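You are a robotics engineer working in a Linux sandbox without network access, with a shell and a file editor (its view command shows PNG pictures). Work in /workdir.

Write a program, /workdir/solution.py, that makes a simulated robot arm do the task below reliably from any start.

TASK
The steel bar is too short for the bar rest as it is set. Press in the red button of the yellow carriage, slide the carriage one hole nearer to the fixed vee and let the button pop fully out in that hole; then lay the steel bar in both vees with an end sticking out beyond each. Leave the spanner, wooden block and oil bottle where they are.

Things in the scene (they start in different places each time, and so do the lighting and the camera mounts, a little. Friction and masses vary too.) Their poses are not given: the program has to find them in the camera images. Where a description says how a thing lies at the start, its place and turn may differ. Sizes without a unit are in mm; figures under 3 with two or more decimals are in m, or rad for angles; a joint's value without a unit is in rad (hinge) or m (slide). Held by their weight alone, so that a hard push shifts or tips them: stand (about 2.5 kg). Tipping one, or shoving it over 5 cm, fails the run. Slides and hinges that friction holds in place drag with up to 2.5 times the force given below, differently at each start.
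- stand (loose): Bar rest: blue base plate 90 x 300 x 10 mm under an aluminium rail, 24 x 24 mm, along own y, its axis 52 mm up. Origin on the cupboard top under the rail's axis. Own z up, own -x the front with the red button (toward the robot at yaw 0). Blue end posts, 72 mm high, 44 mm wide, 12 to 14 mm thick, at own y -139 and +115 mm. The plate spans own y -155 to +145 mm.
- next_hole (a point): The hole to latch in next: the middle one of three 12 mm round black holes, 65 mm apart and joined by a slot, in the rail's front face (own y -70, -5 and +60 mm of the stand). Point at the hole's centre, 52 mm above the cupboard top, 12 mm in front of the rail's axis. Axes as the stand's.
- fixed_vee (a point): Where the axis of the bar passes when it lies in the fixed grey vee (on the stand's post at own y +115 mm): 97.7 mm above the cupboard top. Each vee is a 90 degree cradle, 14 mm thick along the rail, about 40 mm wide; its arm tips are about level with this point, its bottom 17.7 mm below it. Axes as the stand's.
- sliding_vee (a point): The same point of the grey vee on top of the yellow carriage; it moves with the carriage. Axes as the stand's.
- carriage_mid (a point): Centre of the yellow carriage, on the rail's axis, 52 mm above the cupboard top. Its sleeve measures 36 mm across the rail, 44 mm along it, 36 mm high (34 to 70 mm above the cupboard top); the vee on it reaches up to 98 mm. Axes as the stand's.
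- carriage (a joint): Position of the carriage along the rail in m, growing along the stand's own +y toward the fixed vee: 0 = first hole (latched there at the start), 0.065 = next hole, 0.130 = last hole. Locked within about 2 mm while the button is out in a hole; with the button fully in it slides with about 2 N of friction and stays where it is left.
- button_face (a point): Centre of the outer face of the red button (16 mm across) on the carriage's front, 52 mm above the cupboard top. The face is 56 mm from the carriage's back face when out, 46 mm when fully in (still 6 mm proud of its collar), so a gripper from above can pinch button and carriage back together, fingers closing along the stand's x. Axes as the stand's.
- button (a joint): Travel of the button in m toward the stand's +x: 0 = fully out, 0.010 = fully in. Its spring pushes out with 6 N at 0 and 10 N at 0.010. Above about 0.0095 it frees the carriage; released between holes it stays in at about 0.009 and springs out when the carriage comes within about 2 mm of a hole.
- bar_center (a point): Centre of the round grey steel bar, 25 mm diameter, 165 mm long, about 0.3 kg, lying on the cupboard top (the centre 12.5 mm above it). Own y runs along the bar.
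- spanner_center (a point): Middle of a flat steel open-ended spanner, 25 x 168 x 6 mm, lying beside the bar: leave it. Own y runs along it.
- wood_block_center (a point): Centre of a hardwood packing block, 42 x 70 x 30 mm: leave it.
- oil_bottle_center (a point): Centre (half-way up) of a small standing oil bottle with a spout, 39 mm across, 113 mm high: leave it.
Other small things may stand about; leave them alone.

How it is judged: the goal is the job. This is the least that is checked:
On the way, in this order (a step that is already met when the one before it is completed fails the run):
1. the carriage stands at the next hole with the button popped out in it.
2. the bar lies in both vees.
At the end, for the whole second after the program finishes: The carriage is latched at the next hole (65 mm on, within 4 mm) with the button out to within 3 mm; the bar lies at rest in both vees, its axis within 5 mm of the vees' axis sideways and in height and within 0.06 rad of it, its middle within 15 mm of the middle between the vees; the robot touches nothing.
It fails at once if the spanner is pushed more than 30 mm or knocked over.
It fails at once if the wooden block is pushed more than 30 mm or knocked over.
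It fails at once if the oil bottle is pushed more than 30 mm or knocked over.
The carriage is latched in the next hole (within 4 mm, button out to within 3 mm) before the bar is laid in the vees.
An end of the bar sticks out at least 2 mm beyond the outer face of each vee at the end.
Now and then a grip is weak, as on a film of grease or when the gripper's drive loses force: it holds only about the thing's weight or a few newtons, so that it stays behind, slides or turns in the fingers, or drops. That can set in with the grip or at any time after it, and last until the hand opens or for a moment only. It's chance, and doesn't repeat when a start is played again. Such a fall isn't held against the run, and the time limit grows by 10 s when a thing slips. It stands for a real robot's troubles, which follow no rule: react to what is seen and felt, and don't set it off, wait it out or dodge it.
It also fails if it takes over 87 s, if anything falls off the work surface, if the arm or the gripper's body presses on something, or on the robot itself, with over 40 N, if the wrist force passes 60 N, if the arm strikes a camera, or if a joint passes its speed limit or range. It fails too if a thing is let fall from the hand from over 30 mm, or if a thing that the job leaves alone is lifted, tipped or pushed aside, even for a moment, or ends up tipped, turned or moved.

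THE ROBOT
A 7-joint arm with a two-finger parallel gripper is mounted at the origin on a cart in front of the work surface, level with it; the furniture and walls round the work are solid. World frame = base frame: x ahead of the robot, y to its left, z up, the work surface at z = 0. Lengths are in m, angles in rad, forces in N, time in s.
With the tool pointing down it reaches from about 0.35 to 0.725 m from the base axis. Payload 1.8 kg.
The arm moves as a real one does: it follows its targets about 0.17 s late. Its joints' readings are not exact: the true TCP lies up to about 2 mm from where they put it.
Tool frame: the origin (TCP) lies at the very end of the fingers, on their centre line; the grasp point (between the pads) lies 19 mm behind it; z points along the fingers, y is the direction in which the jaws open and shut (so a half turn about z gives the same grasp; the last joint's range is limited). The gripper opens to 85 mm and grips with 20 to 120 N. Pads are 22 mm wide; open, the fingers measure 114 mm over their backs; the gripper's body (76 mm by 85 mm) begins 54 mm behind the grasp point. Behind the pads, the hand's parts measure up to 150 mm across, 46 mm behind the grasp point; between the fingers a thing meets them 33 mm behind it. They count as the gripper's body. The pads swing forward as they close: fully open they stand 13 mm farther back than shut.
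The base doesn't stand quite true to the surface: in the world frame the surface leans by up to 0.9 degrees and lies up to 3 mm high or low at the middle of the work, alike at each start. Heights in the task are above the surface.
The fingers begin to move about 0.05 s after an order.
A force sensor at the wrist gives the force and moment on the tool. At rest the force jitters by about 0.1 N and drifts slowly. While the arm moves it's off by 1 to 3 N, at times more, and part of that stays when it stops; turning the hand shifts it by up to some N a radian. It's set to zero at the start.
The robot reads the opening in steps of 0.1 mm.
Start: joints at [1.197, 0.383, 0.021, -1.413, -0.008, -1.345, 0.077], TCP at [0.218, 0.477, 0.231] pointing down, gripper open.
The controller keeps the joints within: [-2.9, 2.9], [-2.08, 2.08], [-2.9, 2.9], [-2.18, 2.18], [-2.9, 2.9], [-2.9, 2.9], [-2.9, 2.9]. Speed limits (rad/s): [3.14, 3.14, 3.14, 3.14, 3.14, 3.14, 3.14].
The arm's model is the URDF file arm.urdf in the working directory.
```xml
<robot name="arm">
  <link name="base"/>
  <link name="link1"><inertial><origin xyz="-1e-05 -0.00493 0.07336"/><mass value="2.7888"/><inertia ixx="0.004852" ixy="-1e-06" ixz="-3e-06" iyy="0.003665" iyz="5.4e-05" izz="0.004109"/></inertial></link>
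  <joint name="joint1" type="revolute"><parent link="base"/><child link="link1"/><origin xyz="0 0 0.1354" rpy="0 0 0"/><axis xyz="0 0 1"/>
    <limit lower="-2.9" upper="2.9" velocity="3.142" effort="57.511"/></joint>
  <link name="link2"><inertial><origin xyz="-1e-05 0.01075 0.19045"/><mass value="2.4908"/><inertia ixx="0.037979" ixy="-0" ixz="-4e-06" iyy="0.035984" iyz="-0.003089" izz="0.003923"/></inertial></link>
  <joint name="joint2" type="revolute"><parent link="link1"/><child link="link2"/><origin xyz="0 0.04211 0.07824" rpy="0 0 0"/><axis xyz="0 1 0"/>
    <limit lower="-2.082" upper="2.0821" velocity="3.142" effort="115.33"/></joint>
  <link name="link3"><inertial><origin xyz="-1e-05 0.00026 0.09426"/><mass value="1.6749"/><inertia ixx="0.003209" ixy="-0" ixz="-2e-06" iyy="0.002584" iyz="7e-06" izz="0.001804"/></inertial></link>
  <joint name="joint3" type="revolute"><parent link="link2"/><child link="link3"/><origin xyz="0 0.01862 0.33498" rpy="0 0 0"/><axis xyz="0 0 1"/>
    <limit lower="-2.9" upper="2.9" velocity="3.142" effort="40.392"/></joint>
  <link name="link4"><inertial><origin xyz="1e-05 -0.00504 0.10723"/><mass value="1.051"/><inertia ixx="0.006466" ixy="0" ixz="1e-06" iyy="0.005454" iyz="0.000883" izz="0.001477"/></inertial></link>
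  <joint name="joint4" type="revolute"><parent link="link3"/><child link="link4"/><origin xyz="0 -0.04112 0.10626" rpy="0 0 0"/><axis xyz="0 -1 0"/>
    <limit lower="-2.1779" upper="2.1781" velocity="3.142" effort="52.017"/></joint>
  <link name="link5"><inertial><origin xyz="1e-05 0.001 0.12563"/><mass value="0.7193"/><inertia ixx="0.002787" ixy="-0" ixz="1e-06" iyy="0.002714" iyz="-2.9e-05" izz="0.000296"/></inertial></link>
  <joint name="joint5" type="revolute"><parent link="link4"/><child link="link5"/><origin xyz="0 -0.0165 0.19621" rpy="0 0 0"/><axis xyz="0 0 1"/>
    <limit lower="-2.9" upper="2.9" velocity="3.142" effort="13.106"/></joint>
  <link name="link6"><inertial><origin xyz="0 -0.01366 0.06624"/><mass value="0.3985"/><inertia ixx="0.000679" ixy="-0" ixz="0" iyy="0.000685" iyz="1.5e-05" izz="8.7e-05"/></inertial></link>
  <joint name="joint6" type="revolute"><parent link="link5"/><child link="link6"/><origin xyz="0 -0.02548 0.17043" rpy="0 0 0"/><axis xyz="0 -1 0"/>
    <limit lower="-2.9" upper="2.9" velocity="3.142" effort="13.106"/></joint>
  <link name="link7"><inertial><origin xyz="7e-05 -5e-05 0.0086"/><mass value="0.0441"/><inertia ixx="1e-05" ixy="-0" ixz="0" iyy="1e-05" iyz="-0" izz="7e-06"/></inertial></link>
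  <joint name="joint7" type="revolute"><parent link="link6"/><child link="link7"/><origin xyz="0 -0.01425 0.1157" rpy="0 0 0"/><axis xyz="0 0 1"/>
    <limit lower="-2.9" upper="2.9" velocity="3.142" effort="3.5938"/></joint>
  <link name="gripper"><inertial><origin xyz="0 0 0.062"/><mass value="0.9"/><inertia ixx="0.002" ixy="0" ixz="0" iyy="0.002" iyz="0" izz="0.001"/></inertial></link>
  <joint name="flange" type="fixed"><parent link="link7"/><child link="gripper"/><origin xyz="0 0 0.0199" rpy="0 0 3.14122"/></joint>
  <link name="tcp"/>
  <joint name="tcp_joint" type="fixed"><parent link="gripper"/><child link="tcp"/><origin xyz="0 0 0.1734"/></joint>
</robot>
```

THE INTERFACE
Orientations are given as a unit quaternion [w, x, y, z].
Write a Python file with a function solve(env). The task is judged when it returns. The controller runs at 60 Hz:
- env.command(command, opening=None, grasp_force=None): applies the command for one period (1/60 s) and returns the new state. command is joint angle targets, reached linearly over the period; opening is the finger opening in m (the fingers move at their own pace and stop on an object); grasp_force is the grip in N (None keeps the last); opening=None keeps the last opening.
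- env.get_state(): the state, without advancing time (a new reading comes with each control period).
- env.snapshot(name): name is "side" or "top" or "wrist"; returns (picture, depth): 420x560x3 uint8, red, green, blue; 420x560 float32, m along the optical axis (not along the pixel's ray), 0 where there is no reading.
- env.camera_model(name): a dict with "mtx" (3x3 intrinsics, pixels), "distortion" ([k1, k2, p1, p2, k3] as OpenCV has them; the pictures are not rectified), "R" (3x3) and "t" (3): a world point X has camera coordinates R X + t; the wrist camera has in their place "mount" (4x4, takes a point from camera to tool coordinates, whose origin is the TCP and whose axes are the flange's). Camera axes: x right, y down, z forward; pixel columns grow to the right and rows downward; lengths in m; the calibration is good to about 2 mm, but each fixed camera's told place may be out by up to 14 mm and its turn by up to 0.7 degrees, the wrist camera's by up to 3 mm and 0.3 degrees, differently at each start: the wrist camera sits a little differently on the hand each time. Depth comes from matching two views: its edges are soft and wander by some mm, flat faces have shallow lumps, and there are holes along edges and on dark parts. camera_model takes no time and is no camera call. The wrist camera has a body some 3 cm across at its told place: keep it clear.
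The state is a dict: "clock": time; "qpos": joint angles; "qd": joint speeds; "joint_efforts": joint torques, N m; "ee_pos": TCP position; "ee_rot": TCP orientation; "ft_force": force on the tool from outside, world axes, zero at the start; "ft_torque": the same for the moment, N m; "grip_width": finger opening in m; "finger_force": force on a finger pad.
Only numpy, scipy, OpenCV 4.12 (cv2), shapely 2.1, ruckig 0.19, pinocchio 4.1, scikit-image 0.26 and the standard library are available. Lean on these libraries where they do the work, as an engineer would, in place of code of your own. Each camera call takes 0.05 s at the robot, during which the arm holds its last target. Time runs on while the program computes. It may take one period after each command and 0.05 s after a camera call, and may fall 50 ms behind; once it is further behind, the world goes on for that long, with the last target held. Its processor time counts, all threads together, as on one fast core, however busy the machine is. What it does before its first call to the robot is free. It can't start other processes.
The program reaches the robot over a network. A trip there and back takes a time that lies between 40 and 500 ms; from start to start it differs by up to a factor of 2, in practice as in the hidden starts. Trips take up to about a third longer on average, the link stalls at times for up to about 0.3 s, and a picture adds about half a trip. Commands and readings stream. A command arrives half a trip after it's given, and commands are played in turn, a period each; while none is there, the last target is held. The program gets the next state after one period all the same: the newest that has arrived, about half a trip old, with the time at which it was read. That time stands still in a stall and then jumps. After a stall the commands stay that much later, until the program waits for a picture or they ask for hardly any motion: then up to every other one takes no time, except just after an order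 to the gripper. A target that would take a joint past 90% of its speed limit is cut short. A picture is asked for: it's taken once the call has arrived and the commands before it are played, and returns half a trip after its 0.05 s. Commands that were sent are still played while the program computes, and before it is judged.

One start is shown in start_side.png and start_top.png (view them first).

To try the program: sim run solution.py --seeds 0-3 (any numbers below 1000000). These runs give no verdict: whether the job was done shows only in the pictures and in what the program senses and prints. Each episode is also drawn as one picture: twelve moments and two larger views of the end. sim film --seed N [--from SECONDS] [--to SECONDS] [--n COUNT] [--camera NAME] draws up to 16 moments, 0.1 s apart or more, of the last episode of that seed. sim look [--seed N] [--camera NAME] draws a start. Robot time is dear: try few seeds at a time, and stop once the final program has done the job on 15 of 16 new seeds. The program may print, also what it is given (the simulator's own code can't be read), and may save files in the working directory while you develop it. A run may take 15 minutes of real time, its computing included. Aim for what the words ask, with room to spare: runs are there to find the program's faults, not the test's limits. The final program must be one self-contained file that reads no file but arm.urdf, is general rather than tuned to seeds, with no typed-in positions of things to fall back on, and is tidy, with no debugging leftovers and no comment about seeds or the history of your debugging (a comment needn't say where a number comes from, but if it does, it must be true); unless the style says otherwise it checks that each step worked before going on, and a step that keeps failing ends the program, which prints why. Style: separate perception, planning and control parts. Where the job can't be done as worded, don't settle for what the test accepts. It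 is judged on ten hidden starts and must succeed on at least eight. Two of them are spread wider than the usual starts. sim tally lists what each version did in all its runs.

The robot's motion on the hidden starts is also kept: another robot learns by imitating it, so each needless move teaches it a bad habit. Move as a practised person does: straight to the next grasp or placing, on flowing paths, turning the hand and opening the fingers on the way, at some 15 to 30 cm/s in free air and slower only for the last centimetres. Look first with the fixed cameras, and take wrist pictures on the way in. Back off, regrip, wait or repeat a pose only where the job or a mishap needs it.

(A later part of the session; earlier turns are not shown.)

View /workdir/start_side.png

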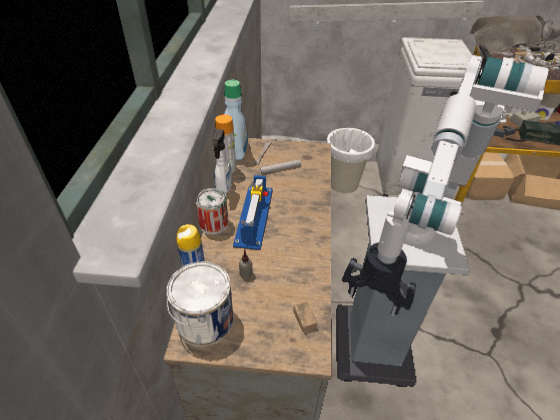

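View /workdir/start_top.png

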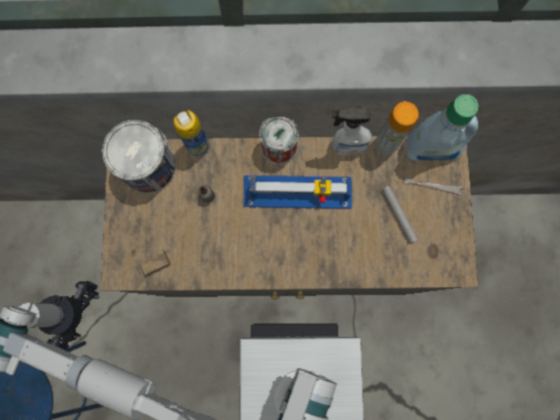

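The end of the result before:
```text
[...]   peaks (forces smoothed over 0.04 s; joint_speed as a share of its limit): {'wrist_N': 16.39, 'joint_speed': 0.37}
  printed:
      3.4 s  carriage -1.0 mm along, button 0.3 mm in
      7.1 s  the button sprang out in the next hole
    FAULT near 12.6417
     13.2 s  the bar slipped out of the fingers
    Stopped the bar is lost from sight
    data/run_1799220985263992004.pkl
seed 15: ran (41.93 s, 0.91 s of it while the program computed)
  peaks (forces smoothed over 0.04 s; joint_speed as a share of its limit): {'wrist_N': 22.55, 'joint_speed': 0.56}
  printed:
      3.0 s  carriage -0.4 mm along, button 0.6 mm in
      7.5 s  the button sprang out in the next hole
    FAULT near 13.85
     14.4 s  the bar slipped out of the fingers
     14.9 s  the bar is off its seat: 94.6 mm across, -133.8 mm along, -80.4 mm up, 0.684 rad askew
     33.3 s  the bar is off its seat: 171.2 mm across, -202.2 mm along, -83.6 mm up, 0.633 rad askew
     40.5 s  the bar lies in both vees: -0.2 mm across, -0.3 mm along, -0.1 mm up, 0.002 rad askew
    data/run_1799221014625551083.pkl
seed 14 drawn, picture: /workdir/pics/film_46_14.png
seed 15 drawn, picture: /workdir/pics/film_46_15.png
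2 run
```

```bash
cd /workdir; sed -i 's/    print(measure_bar.*//' dev/bv.py; python3 - <<'E'
import pickle
for f in('1799220938362676481','1799221014625551083'):
    d=pickle.load(open('data/run_%s.pkl'%f,'rb'));print([(i,p[0][0],round(p[2]['clock'],1),p[2]['ee_pos'].round(2).tolist()) for i,p in enumerate(d['pics'])][:16])
E
python3 dev/bv.py 676481:4 676481:7 551083:4
```

View /workdir/pics/m.png

```text
[(0, 't', 0.2, [0.22, 0.48, 0.23]), (1, 'w', 2.8, [0.42, 0.08, 0.14]), (2, 'w', 9.5, [0.43, -0.13, 0.11]), (3, 'w', 13.1, [0.46, 0.03, 0.14]), (4, 'w', 14.7, [0.53, -0.09, 0.11]), (5, 't', 14.9, [0.53, -0.09, 0.11]), (6, 't', 18.2, [0.22, 0.48, 0.23]), (7, 'w', 21.9, [0.6, -0.15, 0.11]), (8, 't', 22.1, [0.6, -0.15, 0.11]), (9, 't', 25.6, [0.22, 0.48, 0.23]), (10, 'w', 29.2, [0.6, -0.15, 0.12]), (11, 't', 29.5, [0.6, -0.15, 0.11]), (12, 't', 33.0, [0.22, 0.48, 0.23]), (13, 'w', 36.7, [0.6, -0.15, 0.11]), (14, 't', 36.9, [0.6, -0.15, 0.11]), (15, 't', 40.4, [0.22, 0.48, 0.23])]
[(0, 't', 0.2, [0.22, 0.48, 0.23]), (1, 'w', 3.0, [0.47, 0.02, 0.14]), (2, 'w', 10.2, [0.45, -0.25, 0.11]), (3, 'w', 14.9, [0.51, 0.07, 0.14]), (4, 'w', 18.2, [0.56, -0.03, 0.12]), (5, 't', 18.4, [0.56, -0.03, 0.12]), (6, 't', 22.4, [0.22, 0.48, 0.23]), (7, 'w', 26.0, [0.62, -0.11, 0.11]), (8, 't', 26.2, [0.62, -0.11, 0.11]), (9, 't', 29.7, [0.21, 0.48, 0.23]), (10, 'w', 33.3, [0.62, -0.11, 0.12]), (11, 'w', 38.0, [0.51, 0.1, 0.13]), (12, 'w', 40.5, [0.51, 0.1, 0.16])]
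676481:4 10800 None
676481:4 4297 None
676481:4 1292 None
676481:7 10018 None
676481:7 8644 None
676481:7 7332 None
676481:7 1263 None
551083:4 18829 None
551083:4 2902 (array([ 0.731, -0.107,  0.087]), array([ 0.02,  0.2 , -0.98]), array([-0.038,  0.079]))
551083:4 2514 None
551083:4 1236 None
551083:4 690 None
```

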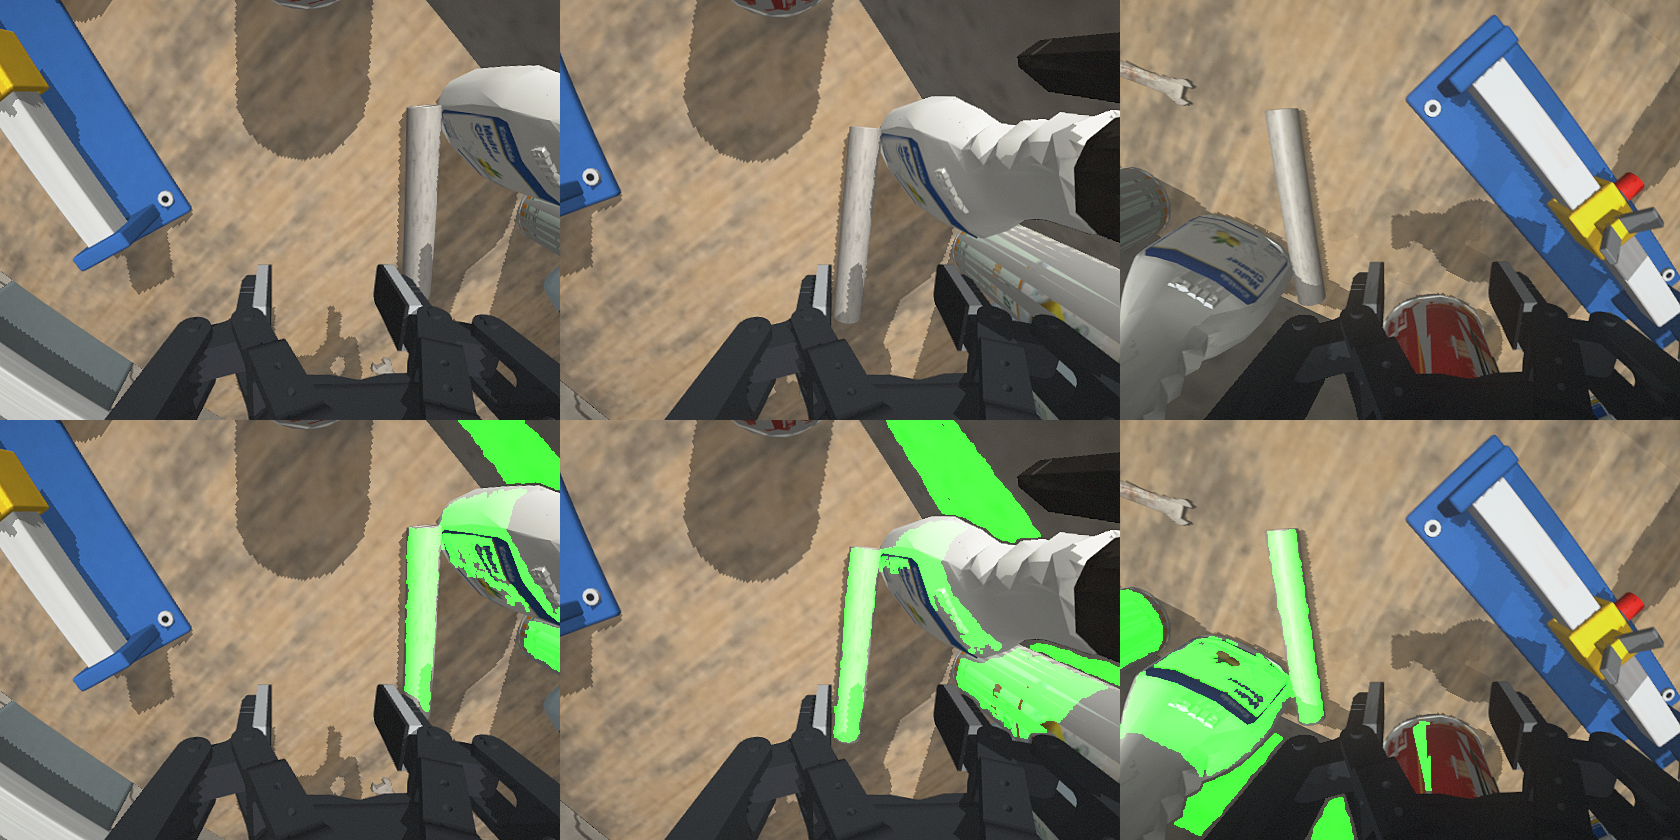

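```bash
cd /workdir; PYTHONPATH=dev python3 - <<'E'
from ed import Ed
with Ed() as rep:
    rep('''def principal_line(''','''def clear_of(scenery, points, margin):
    """Which points lie outside the footprint of the things known to stand on the table."""
    footprint = KDTree(scenery[scenery[:, 2] < 0.15, :2])
    return np.isinf(footprint.query(points[:, :2], distance_upper_bound=margin)[0])


def principal_line(''')
    rep('''    mask[mask] = (~stand.covers(points, 0.008) & (abs(np.hypot(*points[:, :2].T) - 0.55) < 0.3)
                  & np.isinf(KDTree(scenery).query(points, distance_upper_bound=0.011)[0]))
''','''    in_reach = abs(np.hypot(*points[:, :2].T) - 0.55) < 0.3
    mask[mask] = in_reach & ~stand.covers(points, 0.008) & clear_of(scenery, points, 0.007)
''')
    rep('''    scenery = KDTree(scenery)
    best, longest = None, 0.05
    for blob in blobs(grown(shrunk(mask & view.smooth, 3), 3), 400)[:10]:
        if np.median(scenery.query(view.points[blob][::50])[0]) < 0.015:
            continue
''','''    apart = mask & view.smooth
    apart[apart] = clear_of(scenery, view.points[apart], 0.016)
    best, longest = None, 0.05
    for blob in blobs(grown(shrunk(apart, 3), 3), 400)[:6]:
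''')
    rep('''        robot = self.robot
        for _ in range(2 * self.TRIES):
            expected''','''        robot = self.robot
        searches = 0
        for _ in range(2 * self.TRIES):
            expected''')
    rep('''            if view is None:
                self.search_bar()
''','''            if view is None:
                searches += 1
                if searches > 2:
                    break
                self.search_bar()
''')
E
cat > dev/allbar.py <<'E'
from lib import *
import time
class Env:
    def __init__(s,d):s.d=d
    def camera_model(s,n):return s.d['models'][n]
    def get_state(s):return s.d['s0']
    def snapshot(s,n):return s.d['pics'][0][1]
for f in sorted(glob.glob('data/run_*'))[int(sys.argv[1]):]:
    d=load(f);o=[];j=Job(Env(d));j.survey();v,h,g,im=wview(d,1);j.register(measure_stand(v,g));T=0
    for i,p in enumerate(d['pics']):
        if p[0]!='wrist' or i<2 or i>9:continue
        v,h,g,im=wview(d,i)
        if .02<p[2]['grip_width']<.027:
            b=measure_held_bar(v,h,g);o.append('H'+('-' if b is None else str((b.moved(h.inverse()).centre*1e3).round(1))))
        else:
            t=time.time();b,w=measure_bar(v,g,j.planner.scene);T=max(T,time.time()-t);o.append('-' if b is None else ('W' if w else 'p')+str((b.centre*1e3).round().astype(int)))
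    print(f[-10:-4],round(T,2),(j.bar.centre*1e3).round(),' '.join(o))
E
python3 dev/allbar.py 3
```

```text
334306 0.03 [ 528. -334.    4.] - W[ 529 -336    7]
225375 0.04 [ 449. -262.    7.] p[ 426 -226    6] p[ 411 -191    5] p[ 403 -178    6] p[ 422 -217    6] p[ 419 -210    6]
942010 0.02 [456. -95.   8.] W[450 -96   7] p[432 -59   7] W[450 -94   7] W[449 -92   7] W[449 -93   7]
938373 0.04 [ 449. -261.    7.] p[ 423 -219    6] W[ 447 -265    7] H[-2.  -0.2 -8.5] W[528  92  95]
938589 0.03 [456. -95.   8.] W[451 -95   8] W[452 -95   8] H[-1.1 -0.1 -8.5] W[495 124  95]
737164 0.03 [ 345. -358.    4.] - W[ 351 -358    5] H[-1.7 -0.4 -8.6] W[502 101  95]
951016 0.03 [ 528. -334.    4.] - W[ 528 -337    7] H[-0.4  0.1 -8.2] W[508 261  95]
494490 0.04 [ 446. -215.    6.] W[ 448 -220    6] H[-0.1 -0.  -8.7] W[539 123  95]
054517 0.03 [ 407. -219.    7.] W[ 404 -222    6] H[-1.2  0.2 -7.6] W[494 229  95]
796907 0.05 [ 515. -413.    6.] W[ 515 -411    5] H[-0.1  0.3 -8.7] W[534  95  95]
810250 0.04 [ 461. -381.    6.] W[ 459 -383    6] H[-0.5 -0.2 -8.9] W[526 221  96]
970105 0.02 [ 433. -227.    6.] W[ 435 -231    6] H[-1.1  0.1 -8.7] W[428 192  94]
910140 0.04 [ 471. -130.    7.] W[ 468 -134    7] H[ 0.1  0.4 -8.7] W[546 215  96]
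197321 0.04 [ 432. -277.    6.] - W[ 434 -278    6] W[ 433 -270    6] W[ 428 -274    6] H[ 0.3 -0.5 -8.6] W[535  62  96]
577268 0.02 [ 424. -137.    8.] p[449 -84   6] W[ 421 -142    7] W[556  59  14]
958931 0.01 [ 410. -423.    3.] - W[ 409 -426    5] W[ 409 -425    5] W[ 408 -425    5]
762019 0.05 [ 421. -276.    5.] - W[ 418 -273    6] W[537 143  95] W[537 144  95]
866354 0.03 [ 528. -234.    6.] W[ 523 -236    7] W[ 522 -236    8] W[ 523 -236    8]
936989 0.05 [ 424. -137.    8.] W[ 422 -142    7] p[594 -52   9] W[ 632 -126    9]
202377 0.02 [ 407. -425.    3.] W[ 409 -426    4] W[ 449 -187   10] W[ 449 -196   10] W[ 459 -213   10] W[ 478 -249    9] W[ 486 -262    9] W[ 485 -264    9] H[-1.  -0.1 -8.3]
150839 0.03 [ 528. -234.    6.] W[ 523 -236    8] W[400 -89   6] -
563572 0.03 [ 450. -256.    6.] W[ 451 -259    6] W[577 -35   8] W[575 -36  10]
597730 0.03 [ 521. -260.    8.] W[ 518 -261    7] p[555  48   9] W[604  59  11] W[603  60  11] H[28.9  0.3  2.3] W[465 182  94]
676481 0.03 [ 424. -137.    8.] W[ 422 -142    7] W[533 -89   8] W[ 602 -153    9] W[ 600 -155    9]
992004 0.02 [ 528. -235.    7.] W[ 523 -235    8] p[ 399 -103    7] -
551083 0.03 [ 450. -257.    6.] W[ 451 -258    6] W[564 -28  14] W[ 616 -116    9] W[ 614 -116   10]
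```

```bash
cd /workdir; wc solution.py; sed -n '440,800p' solution.py
```

```bash
cd /workdir; sed -n '800,$p' solution.py
```

```text
 1176  5993 54310 solution.py
    """A thinned cloud of what stands above the table."""
    mask = view.valid & view.smooth & (view.height > least_height)
    return thinned(view.points[mask].astype(float), cell)


# ------------------------------------------------------------------ planning

class Arm:
    """Kinematics. Joint 3 stays put, which leaves one solution for a pose."""

    MOVING = [0, 1, 3, 4, 5, 6]

    def __init__(self):
        self.model = pin.buildModelFromUrdf("arm.urdf")
        self.data = self.model.createData()
        self.tcp = self.model.getFrameId("tcp")

    def forward(self, q):
        pin.framesForwardKinematics(self.model, self.data, q)
        return self.data.oMf[self.tcp].copy()

    def joint_frames(self, q):
        pin.forwardKinematics(self.model, self.data, q)
        return [placement.copy() for placement in self.data.oMi]

    def inverse(self, pose, seed):
        """Joint angles for the pose, or None if it is out of reach."""
        q = seed.copy()
        for _ in range(30):
            now = self.forward(q)
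            error = np.concatenate([pose.translation - now.translation, pin.log3(pose.rotation @ now.rotation.T)])
            if abs(error).max() < 2e-5:
                q[6] = (q[6] + np.pi) % (2 * np.pi) - np.pi
                inside = np.all(abs(q) < self.model.upperPositionLimit - 0.02)
                return q if inside and q[3] < -0.25 else None
            jacobian = pin.computeFrameJacobian(self.model, self.data, q, self.tcp, pin.LOCAL_WORLD_ALIGNED)
            step = np.linalg.solve(jacobian[:, self.MOVING], error)
            q[self.MOVING] += step * min(1, 0.5 / abs(step).max())
        return None


class Path:
    """A smooth curve of hand poses from the first pose to the last, drawn toward those between."""

    TURN_RADIUS = 0.16    # the length of path that a radian of turning counts as

    def __init__(self, poses):
        control = np.array([self._encode(pose) for pose in poses])
        degree = min(2, len(control) - 1)
        knots = np.r_[np.zeros(degree), np.linspace(0, 1, len(control) - degree + 1), np.ones(degree)]
        self.samples = BSpline(knots, control, degree)(np.linspace(0, 1, 400))
        steps = np.diff(self.samples, axis=0) * np.repeat([1, self.TURN_RADIUS], 3)
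        self.distances = np.r_[0, np.cumsum(np.linalg.norm(steps, axis=1))]
        self.length = self.distances[-1]

    @staticmethod
    def _encode(pose):
        """Position, tilt and heading; the heading is wound so as to keep joint 7 in range."""
        tilt = swing(-UP, pose.rotation[:, 2])
        x_axis = pin.exp3(-tilt) @ pose.rotation[:, 0]
        bearing = np.arctan2(pose.translation[1], pose.translation[0])
        heading = bearing + (np.arctan2(x_axis[1], x_axis[0]) - bearing + np.pi) % (2 * np.pi) - np.pi
        return np.r_[pose.translation, tilt[:2], heading]

    @classmethod
    def turn(cls, start, end):
        return abs(cls._encode(end)[5] - cls._encode(start)[5])

    @classmethod
    def twist(cls, pose):
        """About how far joint 7 stands from its middle."""
        x, y, *_, heading = cls._encode(pose)
        return abs(heading - np.arctan2(y, x))

    def poses(self, distances):
        rows = np.column_stack([np.interp(distances, self.distances, column) for column in self.samples.T])
        down = np.diag([1.0, -1.0, -1.0])
        return [pin.SE3(pin.exp3(np.array([*row[3:5], 0])) @ pin.exp3(row[5] * UP) @ down, row[:3])
                for row in rows]


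class Planner:
    """Chooses hand poses and paths that are in reach and clear of what the cameras saw."""

    LOOK_HEIGHT = 0.135          # TCP above the table for wrist pictures
    PINCH_HEIGHT = 0.049         # the pads reach the button's middle; the vee stays short of the knuckles
    PINCH_OPENING = 0.068
    TIP_HEIGHT = 0.004           # fingertips above the table when they grip the bar
    BAR_OPENINGS = (0.052, 0.038)
    MARGIN = 0.020
    WRIST_BOX = ((-0.032, -0.046, -0.033), (0.032, 0.075, 0.033))    # about joint 6

    def __init__(self, arm, camera_place, home):
        self.arm = arm
        self.camera_place = camera_place
        self.home = home
        self.scene = np.zeros((0, 3))

    def hand_boxes(self, opening):
        """Two fingers, knuckles, body, forearm link and camera, in tool axes."""
        inner, tip = opening / 2, -pad_setback(opening)
        knuckles = max(inner + 0.033, 0.069)
        return [((-0.011, inner, -0.055), (0.011, inner + 0.0145, tip)),
                ((-0.011, -inner - 0.0145, -0.055), (0.011, -inner, tip)),
                ((-0.020, -knuckles, -0.120), (0.020, knuckles, -0.050)),
                ((-0.038, -0.043, -0.175), (0.038, 0.043, -0.073)),
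                ((-0.028, -0.028, -0.310), (0.028, 0.028, -0.175)),
                (self.camera_place - 0.02, self.camera_place + 0.02)]

    def map_scene(self, view, q, stand, bar):
        """Keep what the overhead view shows, less the robot, the stand and the bar."""
        points = raised_points(view, 0.015, 0.010)
        points = points[(abs(np.hypot(*points[:, :2].T) - 0.6) < 0.3) & (points[:, 0] > 0.25) & (points[:, 2] < 0.7)]
        joints = [pose.translation for pose in self.arm.joint_frames(q)[4:]] + [self.arm.forward(q).translation]
        keep = ~stand.covers(points, 0.02) & (bar.distance(points) > 0.015)
        for start, end in itertools.pairwise(joints):
            for centre in np.linspace(start, end, 5):
                keep &= np.linalg.norm(points - centre, axis=1) > 0.13
        self.scene = points[keep]

    def clearance(self, pose, opening, obstacles, held=None):
        """Least distance from hand, wrist and held bar to the obstacles; -inf if out of reach."""
        q = self.arm.inverse(pose, self.home)
        if q is None:
            return -np.inf
        near = obstacles[np.linalg.norm(obstacles[:, :2] - pose.translation[:2], axis=1) < 0.19]
        if len(near) == 0:
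            return 0.1
        local = to_local(pose, near)
        gaps = [box_distance(local, box).min() for box in self.hand_boxes(opening)]
        gaps.append(box_distance(to_local(self.arm.joint_frames(q)[6], near), self.WRIST_BOX).min())
        if held is not None:
            gaps.append(held.distance(local).min())
        return min(gaps)

    @staticmethod
    def first_clear(options, clearance, wanted, what):
        """The first option with the wanted clearance, or else the clearest one."""
        best, widest = None, -np.inf
        for option in options:
            gap = clearance(option)
            if gap >= wanted:
                return option
            if gap > widest + 0.001:
                best, widest = option, gap
        if widest < -0.006:
            raise JobFailed(f"there is no room or reach for {what}")
        return best

    @staticmethod
    def half_turns(point, along, up, current):
        """The two hand poses that close across a direction, the handier one first."""
        poses = [frame(point, sign * np.cross(along, up), -up) for sign in (1, -1)]
        return sorted(poses, key=lambda pose: Path.turn(current, pose) + 2.5 * (Path.twist(pose) > 2.65))

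    def hover(self, poses, opening, held=None):
        """One of the poses, with the wrist leant back toward the base if it needs the room."""
        def leant(pose, angle):
            return turned(pose, [0, -angle, 0])

        options = [leant(pose, angle) for angles in ((0, 0.05, 0.10), (0.16, 0.24, -0.1))
                   for pose in poses for angle in angles]
        return self.first_clear(options, lambda pose: self.clearance(pose, opening, self.scene, held),
                                self.MARGIN, "the hand above its target")

    def route(self, start, goal, opening, stand, held=None, lifts=()):
        """The flattest arc from start to goal that is clear; it is first drawn up through the lifts."""
        obstacles = np.vstack([self.scene, stand.solid_points()])
        end_gaps = [self.clearance(pose, opening, obstacles, held) for pose in (start, goal)]
        straight = Path([start, goal])

        def arc(extra_lift, rise, pull_back):
            heights = sorted({0.0, *lifts, max(lifts, default=0.0) + extra_lift})
            poses = [shifted(start, -height * start.rotation[:, 2]) for height in heights]
            if extra_lift:
                poses[-1] = shifted(poses[-1], [-pull_back / 2, 0, 0])
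            middle, ahead = straight.poses([0.65 * straight.length, 0.9 * straight.length])
            x, y, z = middle.translation
            z = max(z, goal.translation[2]) + rise * min(1, straight.length / 0.1)
            return Path(poses + [pin.SE3(ahead.rotation, np.array([x - pull_back, y, z])), goal])

        def room(path):
            """Least clearance on the way, excusing what a tight spot at either end makes unavoidable."""
            distances = np.linspace(0, path.length, 3 + int(path.length / 0.035))[1:-1]
            gaps = np.array([self.clearance(pose, opening, obstacles, held) for pose in path.poses(distances)])
            possible = np.minimum(end_gaps[0] + 0.1 * distances, end_gaps[1] + 0.1 * (path.length - distances))
            excused = np.maximum(self.MARGIN - possible, 0) * (gaps > min(0, *end_gaps) - 0.003)
            return (gaps + excused).min()

        shapes = [(0, 0.015, 0), (0, 0.015, 0.04), (0.05, 0.03, 0), (0.05, 0.03, 0.05),
                  (0, 0.015, -0.04), (0.09, 0.08, 0.03), (0.09, 0.08, 0.10)]
        return self.first_clear((arc(*shape) for shape in shapes), room, self.MARGIN - 0.004,
                                "a way to the next place")

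    @staticmethod
    def descent(start, goal, straight, via=None):
        """Line up over the goal while sinking, then come straight down for the last stretch."""
        via = goal if via is None else via
        back = -goal.rotation[:, 2]
        height = max((start.translation - goal.translation) @ back, straight)
        spread = (height - straight) / 2
        lower = max(straight - spread, 0.3 * straight)
        return Path([start, shifted(via, (straight + spread) * back), shifted(via, lower * back),
                     shifted(via, 0.2 * lower * back), goal])

    def carriage_look(self, stand, current):
        point = stand.point((CARRIAGE_BACK + BUTTON_OUT) / 2, stand.carriage, self.LOOK_HEIGHT)
        return self.hover(self.half_turns(point, stand.axis(1), stand.axis(2), current), self.PINCH_OPENING)

    def pinch(self, stand, current):
        """Hand poses that straddle carriage and button, and that hold the button in."""
        faces = (BUTTON_OUT + 0.002, BUTTON_IN)
        points = [stand.point((CARRIAGE_BACK + face) / 2, stand.carriage, self.PINCH_HEIGHT) for face in faces]
        return [self.half_turns(point, stand.axis(1), stand.axis(2), current)[0] for point in points]

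    def bar_grasp(self, bar, table, stand, current, nearby=None):
        """Hand pose and opening for the bar: its middle, from straight above, if there is room."""
        obstacles = [self.scene, stand.solid_points()]
        if nearby is not None:
            obstacles.append(nearby[bar.distance(nearby) > 0.006])
        obstacles = np.vstack(obstacles)
        obstacles = obstacles[np.linalg.norm(obstacles[:, :2] - bar.centre[:2], axis=1) < 0.25]
        normal = table.rotation[:, 2]
        across = unit(np.cross(bar.axis, normal))
        up = np.cross(across, bar.axis)

        def grasp(side, offset, pitch, roll, opening):
            pose = self.half_turns(bar.centre + offset * bar.axis, bar.axis, up, current)[side]
            pose = turned(pose, pitch * across + roll * bar.axis)
            pose = shifted(pose, (BAR_RADIUS - self.TIP_HEIGHT) * pose.rotation[:, 2])
            corners = [[x, y, 0] for x in (-0.011, 0.011) for y in (-0.020, 0.020)]
            lowest = to_local(table, to_world(pose, corners))[:, 2].min()
            return shifted(pose, -max(self.TIP_HEIGHT - 0.001 - lowest, 0) * pose.rotation[:, 2]), opening

        def awkwardness(choice):
            side, offset, pitch, roll, opening = choice
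            return side + abs(offset) / 0.015 + abs(pitch) / 0.1 + abs(roll) / 0.08 + 0.8 * (opening < 0.05)

        choices = sorted(itertools.product((0, 1), (0, -0.015, 0.015, -0.03, 0.03), (0, -0.25, 0.25),
                                           (0, -0.18, 0.18), self.BAR_OPENINGS), key=awkwardness)
        return self.first_clear((grasp(*choice) for choice in choices[:90]),
                                lambda option: self.clearance(*option, obstacles), 0.007, "a grip on the bar")

    def bar_look(self, bar, grasp):
        point = np.array([*bar.centre[:2], bar.centre[2] + self.LOOK_HEIGHT - 0.03])
        along = grasp.rotation[:, 0] * [1, 1, 0]
        return self.hover([frame(point, np.cross(along, UP), -UP)], self.BAR_OPENINGS[0])

    def placings(self, stand, held, current):
        """Hand poses that seat the held bar. The vees level any pitch the hand does not take out."""
        seat = stand.seat()
        along = held.axis * np.sign(held.axis[0])
        poses = []
        for pose in self.half_turns(seat.centre, seat.axis, stand.axis(2), current):
            turn = swing(pose.rotation @ along, pose.rotation[:, 0])
            pose = turned(pose, turn * min(1, 0.27 / max(np.linalg.norm(turn), 1e-9)))
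            poses.append(shifted(pose, -pose.rotation @ held.centre))
        return poses


# ------------------------------------------------------------------- control

class Robot:
    """Streams joint targets, works the gripper and takes pictures."""

    CRUISE, ACCELERATION, JERK = 0.29, 0.8, 4.5
    CREEP = 0.05
    JOINT_SPEED = 2.2
    LEAD = 0.05      # targets run this far ahead, to take out part of the servo's lag
    SERVO_LAG, SETTLING, EXPOSURE = 0.17, 0.10, 0.05
    TARE_TIME = 1.5    # the force sensor's offset wanders as the hand moves and turns
    DRAG_SPEED, DRAG_TOLERANCE, DRAG_PATIENCE, MOST_GIVE = 0.07, 0.001, 4.0, 0.035
    LEAN_FORCE, LEAN_GAIN = 15.0, 0.0002

    def __init__(self, env, arm):
        self.env, self.arm = env, arm
        models = {name: env.camera_model(name) for name in ("top", "wrist")}
        self.rays = {name: pixel_rays(model) for name, model in models.items()}
        self.overhead = pin.SE3(np.array(models["top"]["R"]), np.array(models["top"]["t"])).inverse()
        self.mount = pin.SE3(np.array(models["wrist"]["mount"]))
        self.mount_checked = False
        self.state = env.get_state()
        self.q = np.array(self.state["qpos"], float)
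        self.opening, self.grip_force = None, None
        self.link_delay = 0.0                       # what the link added to the last picture's time
        self.stall, self.longest_stall = 0.0, 0.0   # since the last picture

    @property
    def pose(self):
        return self.arm.forward(self.q)

    @property
    def width(self):
        return self.state["grip_width"]

    def _send(self, q):
        clock = self.state["clock"]
        self.state = self.env.command(q, opening=self.opening, grasp_force=self.grip_force)
        self.stall = self.stall + PERIOD if self.state["clock"] == clock else 0.0
        self.longest_stall = max(self.longest_stall, self.stall)

    def hold(self, duration):
        for _ in range(round(duration / PERIOD)):
            self._send(self.q)

    def _progress(self, length, speed, creep):
        """Distance along a path at each period; the last `creep` of it is taken slowly."""
        legs = [(length, speed, 0.0)]
        if creep > 0:
            slow = (length, self.CREEP, 0.0)
            legs = [(length - creep, speed, self.CREEP), slow] if length > creep + 0.01 else [slow]
        generator, request = ruckig.Ruckig(1), ruckig.InputParameter(1)
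        request.max_acceleration, request.max_jerk = [self.ACCELERATION], [self.JERK]
        distances, time = [0.0], PERIOD
        for end, limit, end_speed in legs:
            request.target_position, request.target_velocity = [end], [end_speed]
            request.max_velocity = [limit]
            leg = ruckig.Trajectory(1)
            generator.calculate(request, leg)
            while time < leg.duration:
                distances.append(leg.at_time(time)[0][0])
                time += PERIOD
            time -= leg.duration
            request.current_position, request.current_velocity = [end], [end_speed]
        return distances + [length]

    def _joints(self, pose, seed):
        q = self.arm.inverse(pose, seed)
        if q is None:
            raise JobFailed("a path leaves the arm's reach")
        return q

    def _joint_track(self, path, speed, creep):
        track = [self.q]
        for pose in path.poses(self._progress(path.length, speed, creep)[1:]):
            track.append(self._joints(pose, track[-1]))
        return np.array(track)

    def follow(self, path, speed=CRUISE, creep=0.0, force_limit=25.0, abort=None):
        """Run along a path. Returns None, or why it stopped early: "contact" or "abort"."""
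        if path.length < 1e-4:
            return None
        track = self._joint_track(path, speed, creep)
        excess = abs(np.diff(track, axis=0)).max() / PERIOD / self.JOINT_SPEED
        if excess > 1:
            track = self._joint_track(path, speed / excess, creep)
        rates = np.gradient(track, PERIOD, axis=0)
        rates[-1] = 0
        tare = np.array(self.state["ft_force"])
        limit = self.arm.model.upperPositionLimit - 0.01
        for index in range(1, len(track)):
            self.q = track[index]
            self._send(np.clip(self.q + self.LEAD * rates[index], -limit, limit))
            if np.linalg.norm(self.state["ft_force"] - tare) > force_limit:
                self._back_to(np.array(self.state["qpos"]))
                return "contact"
            tare += (self.state["ft_force"] - tare) * PERIOD / self.TARE_TIME
            if abort is not None and abort():
                self._brake(track[index:])
                return "abort"
        return None
```

```text
        return None

    def _back_to(self, q):
        """Withdraw the targets that have run on past where the arm was stopped."""
        steps = max(4, int(abs(q - self.q).max() / (self.JOINT_SPEED * PERIOD)) + 1)
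        for self.q in np.linspace(self.q, q, steps + 1)[1:]:
            self._send(self.q)

    def _brake(self, track):
        for place in np.cumsum(np.linspace(1, 0, 14)):
            self.q = np.array([np.interp(place, np.arange(len(track)), joint) for joint in track.T])
            self._send(self.q)

    def _wait_for(self, done, timeout):
        for _ in range(round(timeout / PERIOD)):
            self._send(self.q)
            if done():
                return True
        return False

    def drag(self, direction, distance, unloaded, force_limit, abort):
        """Pull a gripped slide `distance` along a direction; `unloaded` is the force read before the grip.

        The hand leans on the slide, which holds its base down and keeps the servos' load steady.
        The servos then act as soft springs and the hand trails its target by up to 2 cm. That give
        is estimated from the target that was in force when each reading was taken, and added to
        the target. Returns None, or "contact" or "abort" as follow does.
        """
        start, origin = self.pose, np.array(self.state["ee_pos"])
        plan = self._progress(distance, self.DRAG_SPEED, 0.0)
        targets, give, lean, moved, outcome = [], 0.0, 0.001, 0.0, "contact"
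        for index in range(len(plan) + round(self.DRAG_PATIENCE / PERIOD)):
            targets.append(plan[min(index, len(plan) - 1)] + give)
            offset = targets[-1] * direction - lean * UP
            self.q = self._joints(shifted(start, offset), self.q)
            self._send(self.q)
            moved = (self.state["ee_pos"] - origin) @ direction
            if moved > distance - self.DRAG_TOLERANCE:
                outcome = None
                break
            force = self.state["ft_force"] - unloaded
            if abs(force @ direction) > force_limit:
                break
            if abort():
                outcome = "abort"
                break
            then = index - round((self.SERVO_LAG + self.link_delay + self.longest_stall) / PERIOD)
            trailing = (targets[then] if then >= 0 else 0.0) - moved
            give += (np.clip(trailing, 0, self.MOST_GIVE) - give) * PERIOD / 0.12
            lean = np.clip(lean + self.LEAN_GAIN * (self.LEAN_FORCE - force[2]) * PERIOD, 0.0, 0.003)
        self._back_to(self._joints(shifted(start, moved * direction), self.q))
        return outcome

    def close(self, force):
        """Close the fingers until they come to rest."""
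        before, history = self.width, []
        self.opening, self.grip_force = 0.0, force

        def at_rest():
            history.append((self.state["clock"], self.width))
            older = [width for clock, width in history if clock <= self.state["clock"] - 0.06]
            return self.width < before - 0.003 and bool(older) and abs(older[-1] - self.width) < 0.0003

        self._wait_for(at_rest, 2.0)

    def release(self, opening, clear):
        """Open the fingers until they are `clear` wide; returns the states read on the way."""
        self.opening, states = opening, []

        def wide_enough():
            states.append(self.state)
            return self.width >= clear

        if not self._wait_for(wide_enough, 2.5):
            raise JobFailed("the fingers do not open")
        return states

    def look_down(self):
        picture, depth = self.env.snapshot("top")
        return View(picture, depth, self.rays["top"], self.overhead)

    def look_close(self):
        """A wrist view, and the hand's pose when it was taken."""
        self.hold(self.SERVO_LAG)
        before = self.state
        picture, depth = self.env.snapshot("wrist")
        self.state = self.env.get_state()
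        self.link_delay = max(self.state["clock"] - before["clock"] - self.EXPOSURE, 0.0)
        self.longest_stall = 0.0
        if not self.mount_checked:
            self.mount = shifted(self.mount, mount_correction(picture, depth, self.rays["wrist"],
                                                              self.mount, self.width))
            self.mount_checked = True
        hand = self.arm.forward(self._joints_at_picture(before, self.state))
        return View(picture, depth, self.rays["wrist"], hand * self.mount), hand

    def _joints_at_picture(self, before, after):
        """The arm is still settling, so interpolate between the readings on either side of the picture."""
        whole = self.link_delay + self.EXPOSURE
        left_then, left_after = np.exp(-np.array([self.link_delay * 2 / 3, whole]) / self.SETTLING)
        share = (left_then - left_after) / (1 - left_after)
        return share * np.array(before["qpos"]) + (1 - share) * np.array(after["qpos"])


# ------------------------------------------------------------------- the job

class Job:
    TRIES = 5
    PINCH_FORCE, BAR_FORCE = 40.0, 50.0
    PINCHED_WIDTHS = (0.043, 0.0458)    # 46 mm with the button in, less the fingers' flex
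    BAR_WIDTH = 0.0235                  # 25 mm, less the fingers' flex
    CARRY_SPEED = 0.22
    PLACE_HOVER = 0.045

    def __init__(self, env):
        arm = Arm()
        self.robot = Robot(env, arm)
        self.planner = Planner(arm, self.robot.mount.translation.copy(), self.robot.q.copy())
        self.stand = self.bar = self.table = None

    def run(self):
        self.survey()
        self.set_carriage()
        self.lay_bar()

    def note(self, text):
        print(f"{self.robot.state['clock']:5.1f} s  {text}")

    def survey(self):
        view = self.robot.look_down()
        self.table = view.table
        self.stand = find_stand(view)
        self.bar = find_bar(view, self.stand, self.planner.scene)
        if self.bar is None:
            raise JobFailed("the bar is not to be seen")
        self.planner.map_scene(view, self.robot.q, self.stand, self.bar)

    def register(self, stand):
        """Correct the overhead camera, and all it saw, by the wrist camera's view of the stand."""
        rough = self.stand.pose
        tilted = turned(rough, swing(self.stand.axis(2), stand.axis(2)))
        correction = pin.SE3(tilted.rotation, stand.pose.translation) * rough.inverse()
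        self.robot.overhead = correction * self.robot.overhead
        self.planner.scene = to_world(correction, self.planner.scene)
        self.table = correction * self.table
        self.bar = self.bar.moved(correction)

    def height(self):
        return to_local(self.table, self.robot.pose.translation)[2]

    def travel(self, goal, opening):
        """Move the empty hand, first drawing it up if it is low, and set the fingers on the way."""
        robot = self.robot
        climb = Planner.LOOK_HEIGHT - self.height()
        lifts = (0.1 * climb, 1.4 * climb) if climb > 0.03 else ()
        path = self.planner.route(robot.pose, goal, opening, self.stand, lifts=lifts)
        robot.opening = opening
        if robot.follow(path):
            raise JobFailed("the hand ran into something")

    def rise(self, height):
        """Draw the open hand straight up until the TCP is this high above the table."""
        robot = self.robot
        start = robot.pose
        climb = max(height - self.height(), 0.0)
        above = shifted(start, -climb * start.rotation[:, 2])
        goal = self.planner.hover([above], robot.opening)
        if robot.follow(Path([start, shifted(start, -0.6 * climb * start.rotation[:, 2]), above, goal])):
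            raise JobFailed("the hand is caught on something")

    def grip(self, force, holds, complaint):
        """Close the fingers, once more if the first grip is not firm and of the right width."""
        robot = self.robot
        opening = robot.opening
        for attempt in range(2):
            if attempt:
                robot.release(opening, opening - 0.006)
            robot.close(force)
            if holds() and robot.state["finger_force"] > force / 2:
                return True
            self.note(f"{complaint}: {1000 * robot.width:.1f} mm, {robot.state['finger_force']:.0f} N")
            if robot.width < 0.01:
                break
        return False

    # The carriage

    def inspect_stand(self):
        """Measure the stand from here; if part of it is hidden, from a little to either side."""
        for step in (0, -0.045, 0.090):
            if step:
                goal = shifted(self.robot.pose, step * self.stand.axis(1))
                self.travel(self.planner.hover([goal], self.robot.opening), self.robot.opening)
            stand = measure_stand(self.robot.look_close()[0], self.stand)
            if stand is not None:
                self.note(f"carriage {1000 * (stand.carriage - FIRST_HOLE):.1f} mm along, "
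                          f"button {1000 * stand.button:.1f} mm in")
                return stand
        raise JobFailed("the wrist camera cannot make out the stand and its button")

    def set_carriage(self):
        self.travel(self.planner.carriage_look(self.stand, self.robot.pose), Planner.PINCH_OPENING)
        stand = self.inspect_stand()
        self.register(stand)
        self.stand = stand
        for _ in range(self.TRIES):
            arrived = self.slide_carriage()
            popped = self.release_button()
            if arrived and popped:
                self.note("the button sprang out in the next hole")
                self.stand = Stand(self.stand.pose, NEXT_HOLE)
                return
            self.rise(Planner.LOOK_HEIGHT)
            self.stand = self.inspect_stand()
            if self.stand.latched():
                return
        raise JobFailed("the carriage does not latch in the next hole")

    def slide_carriage(self):
        """Pinch the button in and slide to the hole; False as soon as anything feels wrong."""
        robot = self.robot
        straddle, pinch = self.planner.pinch(self.stand, robot.pose)
        path = self.planner.descent(robot.pose, pinch, 0.052, via=straddle)
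        if robot.follow(path, speed=0.2, creep=0.015, force_limit=14.0):
            self.note("the hand met something on its way down to the carriage")
            return False
        unloaded = np.array(robot.state["ft_force"])
        if not self.grip(self.PINCH_FORCE, self.button_pinched, "the button is not fully in"):
            return False
        way = NEXT_HOLE - self.stand.carriage
        stopped = robot.drag(np.sign(way) * self.stand.axis(1), abs(way), unloaded, force_limit=14.0,
                             abort=lambda: not self.button_pinched())
        if stopped:
            self.note("the carriage sticks" if stopped == "contact" else "the grip on the carriage slipped")
        return not stopped

    def release_button(self):
        """Open the fingers; True if the button is felt to follow its pad all the way out."""
        states = self.robot.release(Planner.PINCH_OPENING, CARRIAGE_BACK - BUTTON_OUT + 0.003)
        pads = [to_local(self.stand.pose, state["ee_pos"])[0] - state["grip_width"] / 2
                for state in states if state["finger_force"] > 2.0 and 0.053 < state["grip_width"] < 0.060]
        return bool(pads) and min(pads) - BUTTON_OUT < 0.003

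    def button_pinched(self):
        return self.PINCHED_WIDTHS[0] < self.robot.width < self.PINCHED_WIDTHS[1]

    # The bar

    def lay_bar(self):
        view = self.approach_bar(may_roll=False)
        for _ in range(self.TRIES):
            if self.pick_bar(view):
                self.place_bar()
            self.robot.release(max(self.robot.opening, Planner.BAR_OPENINGS[0]), 2 * BAR_RADIUS + 0.006)
            self.rise(max(Planner.LOOK_HEIGHT, to_local(self.table, self.bar.centre)[2] + 0.07))
            view, whole = self.sight_bar()
            if whole and self.bar_is_seated():
                return
            if view is None:
                self.spot_bar()
            view = self.approach_bar(may_roll=True)
            if self.bar_is_seated():
                return
        raise JobFailed("the bar could not be laid in the vees")

    def sight_bar(self):
        """Look for the bar from here. Returns the view, if it shows the bar, and whether it shows all of it."""
        view = self.robot.look_close()[0]
        self.refresh_stand(view)
        bar, whole = measure_bar(view, self.stand, self.planner.scene)
        if bar is None:
            return None, False
        self.bar, self.table = bar, view.table
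        return view, whole

    def refresh_stand(self, view):
        """Follow any shift of the stand, if the hand is over it."""
        if np.linalg.norm(to_local(self.stand.pose, self.robot.pose.translation)[:2]) < 0.1:
            pose = fit_plate(view, self.stand.pose, need_end=False)
            if pose is not None:
                self.stand.pose = pose

    def approach_bar(self, may_roll):
        """Bring the hand over the bar; returns a view that shows all of it, lying still."""
        robot = self.robot
        searches = 0
        for _ in range(2 * self.TRIES):
            expected = self.bar
            grasp = self.planner.bar_grasp(expected, self.table, self.stand, robot.pose)[0]
            look = self.planner.bar_look(expected, grasp)
            if np.linalg.norm(look.translation - robot.pose.translation) > 0.02 or Path.turn(robot.pose, look) > 0.3:
                self.travel(look, robot.opening)
            view, whole = self.sight_bar()
            if view is None:
                searches += 1
                if searches > 2:
                    break
                self.search_bar()
            elif whole and not (may_roll and expected.coordinates(self.bar.centre)[1] > 0.004):
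                return view
        raise JobFailed("the wrist camera gets no full view of the bar lying still")

    def bar_gripped(self):
        return abs(self.robot.width - self.BAR_WIDTH) < 0.003

    def bar_lost(self):
        return not self.bar_gripped()

    def pick_bar(self, view):
        robot = self.robot
        nearby = raised_points(view, 0.004, 0.004)
        nearby = nearby[to_local(robot.pose, nearby)[:, 2] > 0.02]
        grasp, opening = self.planner.bar_grasp(self.bar, self.table, self.stand, robot.pose, nearby)
        if Path.turn(robot.pose, grasp) > 0.5:
            self.travel(self.planner.bar_look(self.bar, grasp), opening)
        robot.opening = opening
        if robot.follow(self.planner.descent(robot.pose, grasp, 0.045), speed=0.22, creep=0.012, force_limit=14.0):
            self.note("the hand met something on its way down to the bar")
            return False
        return self.grip(self.BAR_FORCE, self.bar_gripped, "the bar is not gripped")

    def place_bar(self):
        """Carry the bar over the vees, see how it sits in the fingers, and set it down."""
        robot, planner = self.robot, self.planner
        held = self.bar.moved(robot.pose.inverse())
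        hovers = [shifted(pose, self.PLACE_HOVER * UP) for pose in planner.placings(self.stand, held, robot.pose)]
        hover = planner.hover(hovers, robot.width, held)
        lift = np.clip(hover.translation[2] - robot.pose.translation[2], 0.0, 0.12)
        path = planner.route(robot.pose, hover, robot.width, self.stand, held, (lift,))
        stopped = robot.follow(path, speed=self.CARRY_SPEED, abort=self.bar_lost)
        if stopped == "contact":
            raise JobFailed("the bar ran into something while it was carried")
        if not stopped:
            view, hand = robot.look_close()
        if stopped or self.bar_lost():
            self.note("the bar slipped out of the fingers")
            return
        self.refresh_stand(view)
        seen = measure_held_bar(view, hand, self.stand)
        if seen is not None:
            held = seen.moved(hand.inverse())
        else:
            self.note("no clear view of the held bar; going by how it was picked up")
        goal = shifted(planner.placings(self.stand, held, robot.pose)[0], 0.0005 * UP)
        if not robot.follow(planner.descent(robot.pose, goal, 0.02), speed=0.15, creep=0.012, force_limit=12.0,
                            abort=self.bar_lost):
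            robot.hold(robot.SERVO_LAG / 2)
        self.bar = self.stand.seat()

    def search_bar(self):
        """Find the bar with the overhead camera, swinging the arm aside if it hides it."""
        if not self.spot_bar():
            self.travel(self.planner.arm.forward(self.planner.home), Planner.BAR_OPENINGS[0])
            if not self.spot_bar():
                raise JobFailed("the bar is lost from sight")

    def spot_bar(self):
        bar = find_bar(self.robot.look_down(), self.stand, self.planner.scene)
        self.bar = bar or self.bar
        return bar is not None

    def bar_is_seated(self):
        seat = self.stand.seat()
        across, along, above = (self.bar.centre - seat.centre) @ self.stand.pose.rotation
        skew = np.linalg.norm(np.cross(self.bar.axis, seat.axis))
        overhang = (BAR_LENGTH - (FIXED_VEE - self.stand.carriage) - VEE_THICKNESS) / 2 - abs(along)
        seated = max(abs(across), abs(above)) < 0.004 and skew < 0.04 and overhang > 0.006
        self.note(f"the bar {'lies in both vees' if seated else 'is off its seat'}: {1000 * across:.1f} mm across, "
                  f"{1000 * along:.1f} mm along, {1000 * above:.1f} mm up, {skew:.3f} rad askew")
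        return seated


def solve(env):
    try:
        Job(env).run()
    except JobFailed as failure:
        print(f"Stopped: {failure}.")
```

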